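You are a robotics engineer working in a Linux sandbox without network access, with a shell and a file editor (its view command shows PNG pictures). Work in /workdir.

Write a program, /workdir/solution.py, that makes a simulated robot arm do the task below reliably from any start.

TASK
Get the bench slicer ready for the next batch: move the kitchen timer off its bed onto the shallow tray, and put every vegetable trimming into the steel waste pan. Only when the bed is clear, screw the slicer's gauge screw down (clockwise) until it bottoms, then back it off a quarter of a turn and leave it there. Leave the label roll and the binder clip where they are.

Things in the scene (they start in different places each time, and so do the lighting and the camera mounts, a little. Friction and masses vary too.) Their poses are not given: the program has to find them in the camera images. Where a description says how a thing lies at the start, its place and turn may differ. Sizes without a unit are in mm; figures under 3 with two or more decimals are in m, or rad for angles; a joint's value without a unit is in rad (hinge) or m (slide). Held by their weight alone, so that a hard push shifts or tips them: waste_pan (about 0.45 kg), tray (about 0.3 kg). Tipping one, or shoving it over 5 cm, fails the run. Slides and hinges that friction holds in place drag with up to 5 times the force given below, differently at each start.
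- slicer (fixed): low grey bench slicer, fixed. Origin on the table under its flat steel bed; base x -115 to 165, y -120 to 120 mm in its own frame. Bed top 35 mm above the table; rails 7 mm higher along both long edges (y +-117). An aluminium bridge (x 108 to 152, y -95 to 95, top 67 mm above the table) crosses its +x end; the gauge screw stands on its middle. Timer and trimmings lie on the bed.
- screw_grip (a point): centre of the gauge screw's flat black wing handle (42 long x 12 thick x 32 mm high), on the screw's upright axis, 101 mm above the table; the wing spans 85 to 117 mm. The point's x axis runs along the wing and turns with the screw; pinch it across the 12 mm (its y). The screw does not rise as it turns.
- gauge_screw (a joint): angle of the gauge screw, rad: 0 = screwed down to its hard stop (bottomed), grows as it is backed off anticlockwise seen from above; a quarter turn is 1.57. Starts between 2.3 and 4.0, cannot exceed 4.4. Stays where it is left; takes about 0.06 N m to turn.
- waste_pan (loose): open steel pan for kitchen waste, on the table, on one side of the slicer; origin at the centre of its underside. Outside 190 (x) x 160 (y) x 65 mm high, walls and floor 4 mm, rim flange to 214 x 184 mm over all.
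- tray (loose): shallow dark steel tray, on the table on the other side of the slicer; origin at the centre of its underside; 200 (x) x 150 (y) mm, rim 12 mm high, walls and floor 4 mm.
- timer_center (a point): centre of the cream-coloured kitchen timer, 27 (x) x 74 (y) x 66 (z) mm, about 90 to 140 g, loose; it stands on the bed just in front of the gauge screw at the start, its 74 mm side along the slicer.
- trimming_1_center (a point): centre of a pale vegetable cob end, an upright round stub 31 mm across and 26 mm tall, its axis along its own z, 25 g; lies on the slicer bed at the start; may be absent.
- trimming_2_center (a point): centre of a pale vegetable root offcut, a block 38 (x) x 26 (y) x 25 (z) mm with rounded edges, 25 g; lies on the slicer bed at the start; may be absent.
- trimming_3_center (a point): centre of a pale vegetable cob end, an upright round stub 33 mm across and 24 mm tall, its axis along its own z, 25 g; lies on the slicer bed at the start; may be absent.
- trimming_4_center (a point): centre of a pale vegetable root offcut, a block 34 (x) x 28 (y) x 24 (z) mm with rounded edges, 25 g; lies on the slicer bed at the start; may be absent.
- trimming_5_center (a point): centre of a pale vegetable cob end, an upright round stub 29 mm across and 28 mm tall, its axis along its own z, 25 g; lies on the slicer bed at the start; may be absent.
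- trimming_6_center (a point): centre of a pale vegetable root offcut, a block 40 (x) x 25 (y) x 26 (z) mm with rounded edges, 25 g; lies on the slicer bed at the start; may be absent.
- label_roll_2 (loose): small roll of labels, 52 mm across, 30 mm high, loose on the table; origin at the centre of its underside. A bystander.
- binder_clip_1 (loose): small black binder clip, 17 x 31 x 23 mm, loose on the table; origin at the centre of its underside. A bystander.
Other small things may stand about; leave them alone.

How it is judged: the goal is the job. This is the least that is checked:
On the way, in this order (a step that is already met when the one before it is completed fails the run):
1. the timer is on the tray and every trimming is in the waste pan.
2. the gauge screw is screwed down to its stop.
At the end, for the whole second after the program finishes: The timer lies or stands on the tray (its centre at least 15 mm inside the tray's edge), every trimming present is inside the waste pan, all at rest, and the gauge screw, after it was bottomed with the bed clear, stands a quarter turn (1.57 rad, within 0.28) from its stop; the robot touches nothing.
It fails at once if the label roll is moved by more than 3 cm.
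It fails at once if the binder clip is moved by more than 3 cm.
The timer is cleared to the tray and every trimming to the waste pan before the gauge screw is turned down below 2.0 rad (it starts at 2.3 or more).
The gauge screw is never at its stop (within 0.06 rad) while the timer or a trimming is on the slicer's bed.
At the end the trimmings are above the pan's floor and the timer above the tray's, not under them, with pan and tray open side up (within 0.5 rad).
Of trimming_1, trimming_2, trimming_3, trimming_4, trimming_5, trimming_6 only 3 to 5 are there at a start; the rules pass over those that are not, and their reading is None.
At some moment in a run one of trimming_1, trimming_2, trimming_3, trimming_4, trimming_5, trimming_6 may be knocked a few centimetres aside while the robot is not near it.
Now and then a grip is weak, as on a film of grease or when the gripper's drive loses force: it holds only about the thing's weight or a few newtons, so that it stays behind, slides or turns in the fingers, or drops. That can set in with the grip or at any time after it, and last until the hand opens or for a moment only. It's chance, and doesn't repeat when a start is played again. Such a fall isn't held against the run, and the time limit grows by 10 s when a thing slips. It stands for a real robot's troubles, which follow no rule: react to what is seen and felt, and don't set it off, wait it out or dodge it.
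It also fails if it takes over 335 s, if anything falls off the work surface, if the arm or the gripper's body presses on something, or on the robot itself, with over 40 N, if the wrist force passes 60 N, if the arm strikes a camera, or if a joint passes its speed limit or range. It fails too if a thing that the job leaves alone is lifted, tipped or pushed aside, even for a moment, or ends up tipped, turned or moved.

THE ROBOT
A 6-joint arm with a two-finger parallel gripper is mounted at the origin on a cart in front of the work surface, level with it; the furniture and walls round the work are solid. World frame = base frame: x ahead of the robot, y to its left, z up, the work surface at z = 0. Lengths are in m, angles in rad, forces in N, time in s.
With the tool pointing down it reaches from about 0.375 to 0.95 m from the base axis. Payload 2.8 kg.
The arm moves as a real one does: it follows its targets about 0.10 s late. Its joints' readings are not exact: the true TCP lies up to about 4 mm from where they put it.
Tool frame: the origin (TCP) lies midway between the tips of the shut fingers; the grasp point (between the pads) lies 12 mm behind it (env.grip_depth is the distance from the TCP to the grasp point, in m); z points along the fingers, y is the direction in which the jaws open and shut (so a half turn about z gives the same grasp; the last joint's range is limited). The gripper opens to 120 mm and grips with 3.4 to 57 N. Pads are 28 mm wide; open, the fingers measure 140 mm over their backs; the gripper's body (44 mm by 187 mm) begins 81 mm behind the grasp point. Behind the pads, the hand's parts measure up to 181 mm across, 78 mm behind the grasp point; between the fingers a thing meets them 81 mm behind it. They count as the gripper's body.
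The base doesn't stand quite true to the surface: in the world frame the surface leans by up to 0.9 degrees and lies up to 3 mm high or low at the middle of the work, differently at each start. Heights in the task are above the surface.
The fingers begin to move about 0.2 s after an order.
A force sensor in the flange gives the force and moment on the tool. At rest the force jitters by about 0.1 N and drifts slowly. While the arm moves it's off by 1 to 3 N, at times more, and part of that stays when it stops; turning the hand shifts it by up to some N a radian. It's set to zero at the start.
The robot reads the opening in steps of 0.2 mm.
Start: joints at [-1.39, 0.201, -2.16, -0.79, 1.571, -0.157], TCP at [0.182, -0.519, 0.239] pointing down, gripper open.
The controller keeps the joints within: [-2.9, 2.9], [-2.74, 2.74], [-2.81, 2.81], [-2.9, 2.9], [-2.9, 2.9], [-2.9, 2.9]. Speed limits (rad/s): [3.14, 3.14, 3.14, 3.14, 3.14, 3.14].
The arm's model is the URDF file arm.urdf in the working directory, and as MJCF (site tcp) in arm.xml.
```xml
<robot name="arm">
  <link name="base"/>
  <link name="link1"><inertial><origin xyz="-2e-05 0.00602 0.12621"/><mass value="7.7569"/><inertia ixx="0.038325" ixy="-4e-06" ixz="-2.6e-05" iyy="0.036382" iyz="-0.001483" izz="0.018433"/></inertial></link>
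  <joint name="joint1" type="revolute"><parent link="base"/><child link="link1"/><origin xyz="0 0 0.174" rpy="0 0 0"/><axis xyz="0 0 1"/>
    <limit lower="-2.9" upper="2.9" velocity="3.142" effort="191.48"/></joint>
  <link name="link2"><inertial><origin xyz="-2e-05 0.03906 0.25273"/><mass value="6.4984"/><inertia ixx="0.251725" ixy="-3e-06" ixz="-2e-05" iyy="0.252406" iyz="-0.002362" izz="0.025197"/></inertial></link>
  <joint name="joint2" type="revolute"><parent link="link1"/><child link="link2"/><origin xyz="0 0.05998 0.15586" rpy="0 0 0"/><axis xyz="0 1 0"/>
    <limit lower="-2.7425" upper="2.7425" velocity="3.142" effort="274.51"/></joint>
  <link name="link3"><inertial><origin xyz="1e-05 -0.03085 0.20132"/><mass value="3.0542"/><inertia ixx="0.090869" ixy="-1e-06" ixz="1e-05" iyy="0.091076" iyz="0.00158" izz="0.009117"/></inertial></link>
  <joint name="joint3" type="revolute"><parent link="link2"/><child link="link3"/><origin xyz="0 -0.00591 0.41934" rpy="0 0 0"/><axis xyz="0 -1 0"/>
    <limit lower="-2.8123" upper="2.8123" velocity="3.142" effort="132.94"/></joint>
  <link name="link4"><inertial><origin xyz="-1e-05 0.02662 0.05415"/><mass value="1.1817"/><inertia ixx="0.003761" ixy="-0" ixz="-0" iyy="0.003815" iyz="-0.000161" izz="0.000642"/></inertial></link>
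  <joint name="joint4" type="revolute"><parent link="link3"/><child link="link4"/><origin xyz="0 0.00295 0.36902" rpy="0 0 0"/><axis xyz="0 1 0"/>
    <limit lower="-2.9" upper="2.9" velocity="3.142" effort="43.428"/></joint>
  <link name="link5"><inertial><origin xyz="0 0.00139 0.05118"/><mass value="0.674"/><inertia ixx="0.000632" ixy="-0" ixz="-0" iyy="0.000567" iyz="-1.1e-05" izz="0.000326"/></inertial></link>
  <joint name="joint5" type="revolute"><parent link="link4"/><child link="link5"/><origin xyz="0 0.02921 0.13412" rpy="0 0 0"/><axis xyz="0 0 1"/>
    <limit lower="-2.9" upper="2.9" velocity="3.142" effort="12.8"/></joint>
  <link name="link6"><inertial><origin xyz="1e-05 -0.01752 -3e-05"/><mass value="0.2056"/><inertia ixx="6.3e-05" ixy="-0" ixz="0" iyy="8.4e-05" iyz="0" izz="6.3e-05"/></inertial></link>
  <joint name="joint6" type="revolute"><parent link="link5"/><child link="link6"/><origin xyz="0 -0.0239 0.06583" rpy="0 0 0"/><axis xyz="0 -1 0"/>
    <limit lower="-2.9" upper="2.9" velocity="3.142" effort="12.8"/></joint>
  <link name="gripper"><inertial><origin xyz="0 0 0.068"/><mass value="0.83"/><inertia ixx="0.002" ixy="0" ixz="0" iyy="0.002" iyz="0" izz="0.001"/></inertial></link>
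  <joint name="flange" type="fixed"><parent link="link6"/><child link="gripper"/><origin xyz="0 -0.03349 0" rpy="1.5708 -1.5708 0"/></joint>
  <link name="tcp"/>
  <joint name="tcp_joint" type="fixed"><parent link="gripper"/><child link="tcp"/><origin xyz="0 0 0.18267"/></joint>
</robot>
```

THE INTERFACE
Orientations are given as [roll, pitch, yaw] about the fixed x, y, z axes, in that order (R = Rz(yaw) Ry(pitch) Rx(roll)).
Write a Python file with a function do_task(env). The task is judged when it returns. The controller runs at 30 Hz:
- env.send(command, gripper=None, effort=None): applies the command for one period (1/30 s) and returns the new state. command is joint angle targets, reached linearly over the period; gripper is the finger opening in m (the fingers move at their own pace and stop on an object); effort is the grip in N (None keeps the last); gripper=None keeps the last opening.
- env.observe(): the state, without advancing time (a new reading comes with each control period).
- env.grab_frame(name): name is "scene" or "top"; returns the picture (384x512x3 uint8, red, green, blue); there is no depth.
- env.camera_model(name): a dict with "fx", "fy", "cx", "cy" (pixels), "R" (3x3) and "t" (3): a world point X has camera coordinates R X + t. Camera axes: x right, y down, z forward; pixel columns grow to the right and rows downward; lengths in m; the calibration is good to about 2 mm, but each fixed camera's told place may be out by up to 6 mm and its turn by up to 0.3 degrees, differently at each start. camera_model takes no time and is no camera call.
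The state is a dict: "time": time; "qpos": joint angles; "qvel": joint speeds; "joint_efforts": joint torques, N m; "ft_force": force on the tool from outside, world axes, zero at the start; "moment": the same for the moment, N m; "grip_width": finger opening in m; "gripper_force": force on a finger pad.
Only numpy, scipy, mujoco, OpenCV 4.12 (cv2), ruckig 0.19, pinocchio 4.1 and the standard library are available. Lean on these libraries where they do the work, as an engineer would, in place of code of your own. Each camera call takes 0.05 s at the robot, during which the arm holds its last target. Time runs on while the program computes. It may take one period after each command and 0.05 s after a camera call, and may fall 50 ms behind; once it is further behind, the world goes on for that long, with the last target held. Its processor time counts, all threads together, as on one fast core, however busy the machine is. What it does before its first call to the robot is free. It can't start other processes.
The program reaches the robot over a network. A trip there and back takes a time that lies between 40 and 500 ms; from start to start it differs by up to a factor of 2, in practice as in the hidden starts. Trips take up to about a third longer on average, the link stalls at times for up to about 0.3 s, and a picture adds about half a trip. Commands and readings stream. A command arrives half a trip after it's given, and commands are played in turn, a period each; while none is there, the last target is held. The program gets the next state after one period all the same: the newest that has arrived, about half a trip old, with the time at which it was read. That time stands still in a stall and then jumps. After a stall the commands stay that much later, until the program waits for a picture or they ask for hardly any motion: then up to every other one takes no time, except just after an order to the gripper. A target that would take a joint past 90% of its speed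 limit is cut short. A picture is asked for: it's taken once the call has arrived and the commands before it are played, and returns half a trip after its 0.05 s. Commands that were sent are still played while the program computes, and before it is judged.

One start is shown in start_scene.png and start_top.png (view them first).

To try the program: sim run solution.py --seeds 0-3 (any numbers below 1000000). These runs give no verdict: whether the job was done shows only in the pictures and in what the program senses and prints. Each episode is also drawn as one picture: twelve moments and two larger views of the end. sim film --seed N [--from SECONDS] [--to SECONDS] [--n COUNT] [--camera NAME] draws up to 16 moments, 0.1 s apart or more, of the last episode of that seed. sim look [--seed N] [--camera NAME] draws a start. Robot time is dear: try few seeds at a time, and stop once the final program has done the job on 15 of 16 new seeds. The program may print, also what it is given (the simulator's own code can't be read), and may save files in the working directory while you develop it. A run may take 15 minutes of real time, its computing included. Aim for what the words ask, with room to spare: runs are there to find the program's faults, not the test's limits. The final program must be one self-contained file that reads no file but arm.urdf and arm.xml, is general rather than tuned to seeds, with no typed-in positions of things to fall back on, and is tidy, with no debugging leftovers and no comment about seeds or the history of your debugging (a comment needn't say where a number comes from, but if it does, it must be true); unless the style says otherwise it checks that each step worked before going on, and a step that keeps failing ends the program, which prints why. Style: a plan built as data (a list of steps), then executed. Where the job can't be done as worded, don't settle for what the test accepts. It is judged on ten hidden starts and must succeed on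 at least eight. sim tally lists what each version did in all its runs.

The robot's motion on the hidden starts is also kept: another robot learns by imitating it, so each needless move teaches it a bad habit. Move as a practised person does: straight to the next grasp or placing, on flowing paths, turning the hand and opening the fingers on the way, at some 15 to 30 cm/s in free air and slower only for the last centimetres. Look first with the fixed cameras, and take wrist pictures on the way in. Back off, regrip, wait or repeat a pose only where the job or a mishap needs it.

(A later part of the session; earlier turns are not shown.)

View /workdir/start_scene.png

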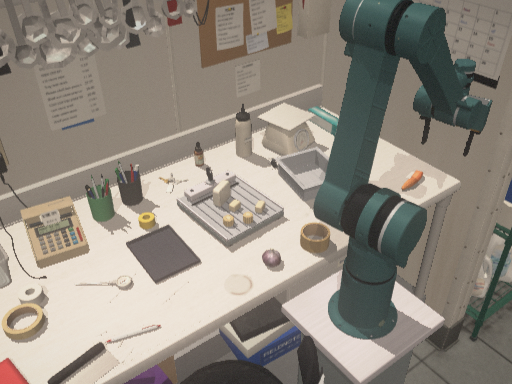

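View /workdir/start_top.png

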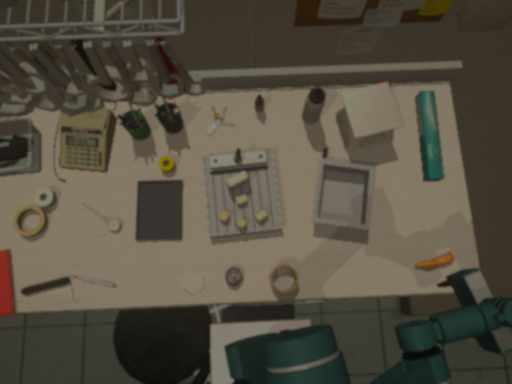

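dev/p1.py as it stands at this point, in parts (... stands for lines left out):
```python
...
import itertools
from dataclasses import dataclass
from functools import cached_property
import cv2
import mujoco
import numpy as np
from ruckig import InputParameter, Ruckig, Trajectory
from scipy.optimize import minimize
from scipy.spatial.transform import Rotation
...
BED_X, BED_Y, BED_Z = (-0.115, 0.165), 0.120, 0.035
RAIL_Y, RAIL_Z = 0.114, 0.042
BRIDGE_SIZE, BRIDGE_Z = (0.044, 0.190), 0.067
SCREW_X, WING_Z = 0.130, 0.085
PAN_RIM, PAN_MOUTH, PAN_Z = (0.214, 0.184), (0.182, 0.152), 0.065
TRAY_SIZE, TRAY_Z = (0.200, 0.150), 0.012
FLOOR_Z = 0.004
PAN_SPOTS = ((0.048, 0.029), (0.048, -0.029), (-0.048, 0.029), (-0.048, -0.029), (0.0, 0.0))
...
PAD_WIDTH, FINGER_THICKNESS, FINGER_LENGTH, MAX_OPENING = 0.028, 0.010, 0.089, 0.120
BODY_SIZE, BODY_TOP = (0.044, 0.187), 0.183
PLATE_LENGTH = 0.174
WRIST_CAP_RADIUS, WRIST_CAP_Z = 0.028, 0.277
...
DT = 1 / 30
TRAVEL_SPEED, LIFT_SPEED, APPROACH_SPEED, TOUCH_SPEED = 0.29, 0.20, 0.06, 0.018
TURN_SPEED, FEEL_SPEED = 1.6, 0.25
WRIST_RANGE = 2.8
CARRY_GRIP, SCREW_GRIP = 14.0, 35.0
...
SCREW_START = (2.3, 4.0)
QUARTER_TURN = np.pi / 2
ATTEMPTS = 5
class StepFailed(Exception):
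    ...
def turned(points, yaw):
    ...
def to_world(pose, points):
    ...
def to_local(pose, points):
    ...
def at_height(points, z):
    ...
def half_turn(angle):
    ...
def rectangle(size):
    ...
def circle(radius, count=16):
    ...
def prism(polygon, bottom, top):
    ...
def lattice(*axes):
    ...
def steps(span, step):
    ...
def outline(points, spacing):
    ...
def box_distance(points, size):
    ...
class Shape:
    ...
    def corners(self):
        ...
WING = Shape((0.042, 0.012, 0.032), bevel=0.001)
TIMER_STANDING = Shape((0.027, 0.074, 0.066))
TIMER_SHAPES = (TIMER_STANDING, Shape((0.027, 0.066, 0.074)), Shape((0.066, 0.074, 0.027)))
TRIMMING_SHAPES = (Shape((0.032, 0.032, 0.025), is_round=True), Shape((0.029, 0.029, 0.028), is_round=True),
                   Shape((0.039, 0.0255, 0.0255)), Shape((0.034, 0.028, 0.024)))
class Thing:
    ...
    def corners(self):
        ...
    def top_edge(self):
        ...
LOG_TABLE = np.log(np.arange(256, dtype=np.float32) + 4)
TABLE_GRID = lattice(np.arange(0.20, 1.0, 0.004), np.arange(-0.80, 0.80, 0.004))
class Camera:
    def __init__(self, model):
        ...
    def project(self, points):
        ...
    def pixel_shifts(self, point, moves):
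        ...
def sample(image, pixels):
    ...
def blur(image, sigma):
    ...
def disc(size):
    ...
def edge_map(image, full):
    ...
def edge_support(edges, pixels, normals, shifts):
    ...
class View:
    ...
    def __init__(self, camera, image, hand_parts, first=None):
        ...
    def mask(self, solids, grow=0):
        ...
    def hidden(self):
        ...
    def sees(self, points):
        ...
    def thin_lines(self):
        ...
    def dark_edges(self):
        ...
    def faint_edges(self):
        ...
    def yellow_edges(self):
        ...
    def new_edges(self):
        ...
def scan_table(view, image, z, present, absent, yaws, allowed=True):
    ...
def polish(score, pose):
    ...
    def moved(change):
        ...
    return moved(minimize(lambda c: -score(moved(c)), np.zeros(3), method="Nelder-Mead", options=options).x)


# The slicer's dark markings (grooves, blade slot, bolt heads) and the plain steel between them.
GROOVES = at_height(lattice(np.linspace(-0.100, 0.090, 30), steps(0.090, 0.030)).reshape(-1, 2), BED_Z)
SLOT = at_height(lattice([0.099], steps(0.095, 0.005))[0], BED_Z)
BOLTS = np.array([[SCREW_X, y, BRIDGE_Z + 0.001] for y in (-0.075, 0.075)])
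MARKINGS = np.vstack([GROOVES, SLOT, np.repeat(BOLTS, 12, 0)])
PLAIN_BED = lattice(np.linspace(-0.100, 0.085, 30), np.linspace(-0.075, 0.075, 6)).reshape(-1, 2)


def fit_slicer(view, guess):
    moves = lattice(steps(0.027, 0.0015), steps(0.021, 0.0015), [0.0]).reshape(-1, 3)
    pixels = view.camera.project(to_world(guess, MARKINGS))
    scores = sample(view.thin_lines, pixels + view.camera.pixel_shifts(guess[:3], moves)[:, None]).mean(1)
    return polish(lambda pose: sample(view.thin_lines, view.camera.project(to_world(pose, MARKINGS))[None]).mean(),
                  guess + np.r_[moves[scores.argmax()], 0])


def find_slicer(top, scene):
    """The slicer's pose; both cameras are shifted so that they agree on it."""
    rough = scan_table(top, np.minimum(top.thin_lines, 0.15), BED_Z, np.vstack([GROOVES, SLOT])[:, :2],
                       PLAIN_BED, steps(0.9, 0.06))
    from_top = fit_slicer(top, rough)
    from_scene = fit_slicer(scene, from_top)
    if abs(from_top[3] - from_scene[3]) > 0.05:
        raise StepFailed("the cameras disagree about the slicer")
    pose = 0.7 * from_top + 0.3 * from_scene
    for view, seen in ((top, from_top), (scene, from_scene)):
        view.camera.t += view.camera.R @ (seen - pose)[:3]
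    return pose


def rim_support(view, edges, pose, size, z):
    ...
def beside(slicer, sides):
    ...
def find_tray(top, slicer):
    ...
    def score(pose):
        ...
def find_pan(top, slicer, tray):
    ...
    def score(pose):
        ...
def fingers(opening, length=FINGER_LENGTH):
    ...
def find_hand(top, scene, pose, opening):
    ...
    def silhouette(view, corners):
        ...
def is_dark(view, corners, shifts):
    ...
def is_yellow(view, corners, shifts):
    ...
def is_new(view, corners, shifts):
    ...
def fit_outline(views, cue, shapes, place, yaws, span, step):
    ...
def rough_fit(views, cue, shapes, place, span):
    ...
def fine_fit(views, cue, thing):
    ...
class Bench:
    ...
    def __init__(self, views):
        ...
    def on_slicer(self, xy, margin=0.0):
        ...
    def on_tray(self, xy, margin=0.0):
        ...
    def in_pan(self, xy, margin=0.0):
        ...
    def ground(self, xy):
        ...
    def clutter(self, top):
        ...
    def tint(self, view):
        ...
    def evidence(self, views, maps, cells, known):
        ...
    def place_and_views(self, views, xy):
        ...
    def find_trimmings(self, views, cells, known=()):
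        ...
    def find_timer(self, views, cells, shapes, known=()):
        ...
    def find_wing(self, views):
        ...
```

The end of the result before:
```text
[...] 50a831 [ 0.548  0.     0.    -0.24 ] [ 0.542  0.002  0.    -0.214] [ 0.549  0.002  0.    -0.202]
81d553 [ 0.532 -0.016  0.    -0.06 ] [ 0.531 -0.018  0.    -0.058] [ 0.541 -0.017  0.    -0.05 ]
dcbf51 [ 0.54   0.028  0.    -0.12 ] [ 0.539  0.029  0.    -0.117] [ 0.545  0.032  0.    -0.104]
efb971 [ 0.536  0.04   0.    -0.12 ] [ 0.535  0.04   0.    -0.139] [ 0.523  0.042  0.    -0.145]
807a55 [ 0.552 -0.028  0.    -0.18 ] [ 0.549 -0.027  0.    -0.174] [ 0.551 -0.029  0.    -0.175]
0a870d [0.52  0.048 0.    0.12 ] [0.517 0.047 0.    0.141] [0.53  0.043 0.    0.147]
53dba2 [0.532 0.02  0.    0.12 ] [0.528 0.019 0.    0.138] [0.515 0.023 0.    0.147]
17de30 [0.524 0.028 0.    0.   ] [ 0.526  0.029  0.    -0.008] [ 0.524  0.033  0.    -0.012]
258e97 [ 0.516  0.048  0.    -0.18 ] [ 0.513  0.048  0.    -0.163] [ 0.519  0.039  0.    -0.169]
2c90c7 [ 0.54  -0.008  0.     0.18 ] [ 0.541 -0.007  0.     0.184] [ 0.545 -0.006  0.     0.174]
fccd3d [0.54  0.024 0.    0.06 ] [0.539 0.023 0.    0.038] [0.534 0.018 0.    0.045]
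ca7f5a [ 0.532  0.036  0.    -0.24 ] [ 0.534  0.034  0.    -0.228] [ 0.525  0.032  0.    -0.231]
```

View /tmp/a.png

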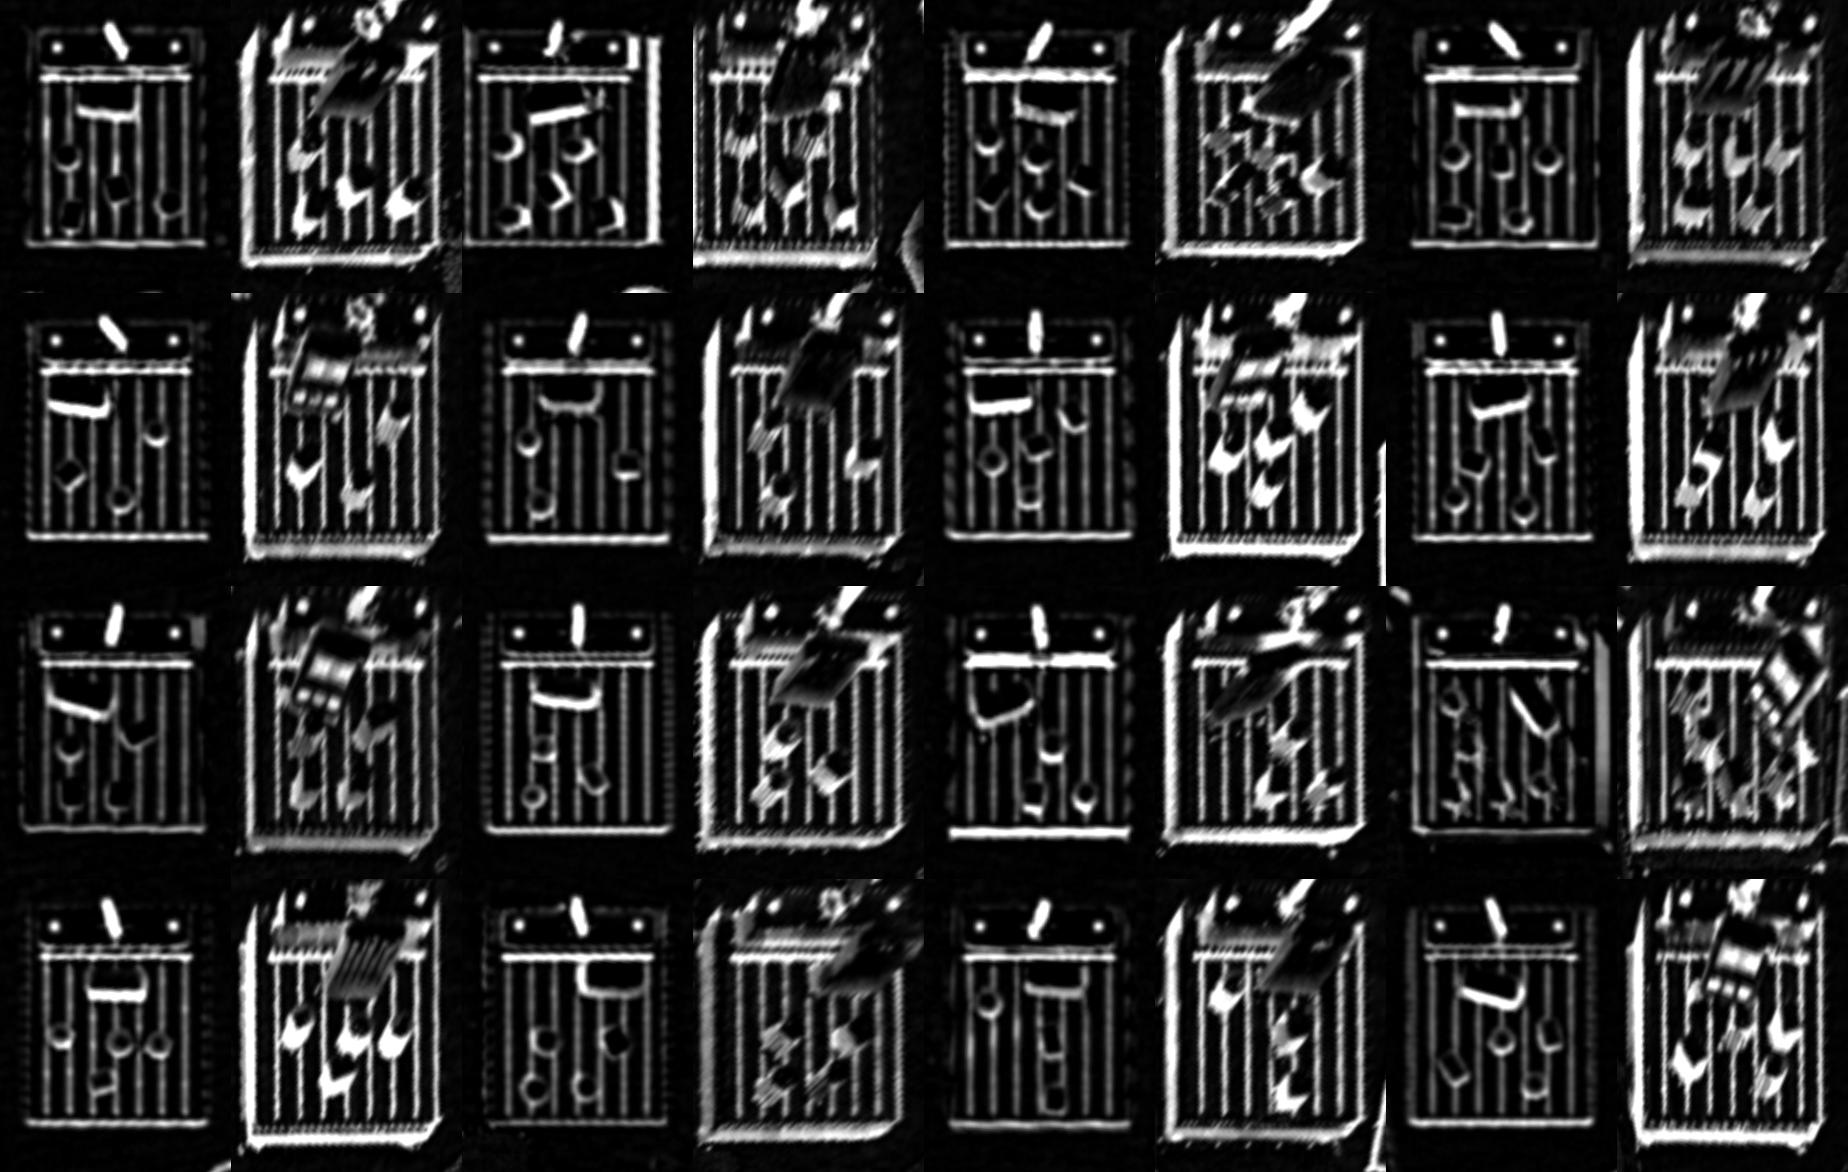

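```bash
cd /workdir/dev; cat > ed.py <<'E'
def sub(fn,*pairs):
    s=open(fn).read()
    for a,b in zip(pairs[::2],pairs[1::2]):
        if isinstance(a,tuple):
            i=s.index(a[0]);j=s.index(a[1],i+1);s=s[:i]+b+s[j:]
        else:
            assert s.count(a)==1,(s.count(a),a);s=s.replace(a,b)
    open(fn,'w').write(s)
E
python3 - <<'E'
from ed import sub
sub('p1.py',("MARKINGS = np.vstack","PLAIN_BED ="),"BOLT_SURROUNDS = (BOLTS[:, None] + at_height(circle(0.013, 8), 0)).reshape(-1, 3)\n",
("def fit_slicer","def find_slicer"),'''def fit_slicer(view, guess):
    def scores(pose, shifts):
        return sum(weight * sample(view.thin_lines, view.camera.project(to_world(pose, points)) + shifts[:, None]).mean(1)
                   for points, weight in ((GROOVES, 1.0), (SLOT, 0.2), (BOLTS, 0.4), (BOLT_SURROUNDS, -0.4)))

    moves = lattice(steps(0.033, 0.0015), steps(0.036, 0.0015), [0.0]).reshape(-1, 3)
    best = moves[scores(guess, view.camera.pixel_shifts(guess[:3], moves)).argmax()]
    return polish(lambda pose: scores(pose, np.zeros((1, 2)))[0], guess + np.r_[best, 0])


''',"from_top = fit_slicer(top, rough)","from_top = fit_slicer(top, fit_slicer(top, rough))      # the second fit starts with the right yaw")
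E
python3 tp.py 0 16
```

View /tmp/a.png

View /tmp/b.png

```text
893ebb [0.52 0.08 0.05] [ 0.51 -0.03  0.    0.03] dis [6. 6.] tm 0.62 ['o0.90', 'o0.92', 'b0.81', 'b0.80'] wing 0.72 [0.57 0.61 0.57]
d0a78c [0.49 0.08 0.07] [ 0.51 -0.02  0.   -0.21] dis [-15.  12.] tm 0.56 ['o0.92', 'o0.92', 'o0.91', 'b0.82', 'b0.77'] wing 0.71 [-0.43 -0.43 -0.5 ]
9c66df [0.49 0.08 0.07] [0.52 0.05 0.   0.23] dis [ 2. -2.] tm 0.59 ['o0.92', 'o0.93', 'o0.92', 'b0.77', 'b0.82'] wing 0.73 [-0.61 -0.57 -0.61]
526f57 [0.5  0.08 0.05] [ 0.54 -0.03  0.   -0.05] dis [-16.  -0.] tm 0.58 ['o0.91', 'o0.91', 'o0.91', 'b0.80', 'b0.79'] wing 0.71 [0.79 0.79 0.87]
50a831 [0.51 0.09 0.03] [ 0.54  0.    0.   -0.21] dis [ 6. -0.] tm 0.58 ['o0.91', 'o0.91', 'b0.79'] wing 0.72 [0.78 0.78 0.78]
81d553 [0.51 0.08 0.03] [ 0.53 -0.02  0.   -0.06] dis [11.  1.] tm 0.51 ['o0.88', 'o0.89', 'b0.72'] wing 0.72 [-0.43 -0.39 -0.43]
dcbf51 [0.5  0.08 0.04] [ 0.54  0.03  0.   -0.12] dis [8. 3.] tm 0.56 ['o0.92', 'o0.90', 'b0.75', 'b0.74'] wing 0.76 [-0.07 -0.07 -0.07]
efb971 [0.5  0.08 0.09] [ 0.53  0.04  0.   -0.14] dis [-13.   2.] tm 0.55 ['o0.88', 'b0.72'] wing 0.73 [ 0.02  0.06 -0.04]
807a55 [0.5  0.08 0.05] [ 0.55 -0.03  0.   -0.17] dis [ 3. -2.] tm 0.60 ['o0.89', 'b0.83', 'b0.83', 'b0.79'] wing 0.66 [-0.27 -0.27 -0.27]
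0a870d [0.51 0.08 0.07] [0.52 0.05 0.   0.14] dis [14. -3.] tm 0.65 ['o0.91', 'o0.90', 'b0.79'] wing 0.71 [-0.14 -0.1  -0.14]
53dba2 [0.52 0.08 0.03] [0.52 0.02 0.   0.14] dis [-14.   4.] tm 0.57 ['o0.90', 'o0.89', 'b0.73'] wing 0.75 [0.2  0.24 0.2 ]
17de30 [0.51 0.08 0.06] [ 0.52  0.03  0.   -0.01] dis [-0.  4.] tm 0.62 ['o0.93', 'o0.92', 'o0.93', 'b0.77', 'b0.82'] wing 0.69 [-0.37 -0.29 -0.43]
258e97 [0.5  0.08 0.1 ] [ 0.52  0.05  0.   -0.16] dis [  5. -10.] tm 0.51 ['o0.90', 'b0.63'] wing 0.72 [0.31 0.35 0.31]
2c90c7 [0.51 0.08 0.05] [ 0.54 -0.01  0.    0.18] dis [3. 1.] tm 0.61 ['o0.92', 'o0.91', 'o0.91', 'b0.80'] wing 0.65 [0.22 0.3  0.24]
fccd3d [0.51 0.08 0.03] [0.54 0.02 0.   0.04] dis [-5. -5.] tm 0.51 ['o0.90', 'b0.76', 'b0.77'] wing 0.72 [-0.52 -0.52 -0.52]
ca7f5a [0.52 0.08 0.08] [ 0.53  0.03  0.   -0.23] dis [-9. -2.] tm 0.44 ['o0.88', 'b0.71', 'b0.65'] wing 0.70 [0.45 0.45 0.45]
[[129.17220842   0.16499925]
 [130.79663129  -0.31276457]] [[0.70641241 0.73127824]
 [1.01287713 1.07299782]]
```

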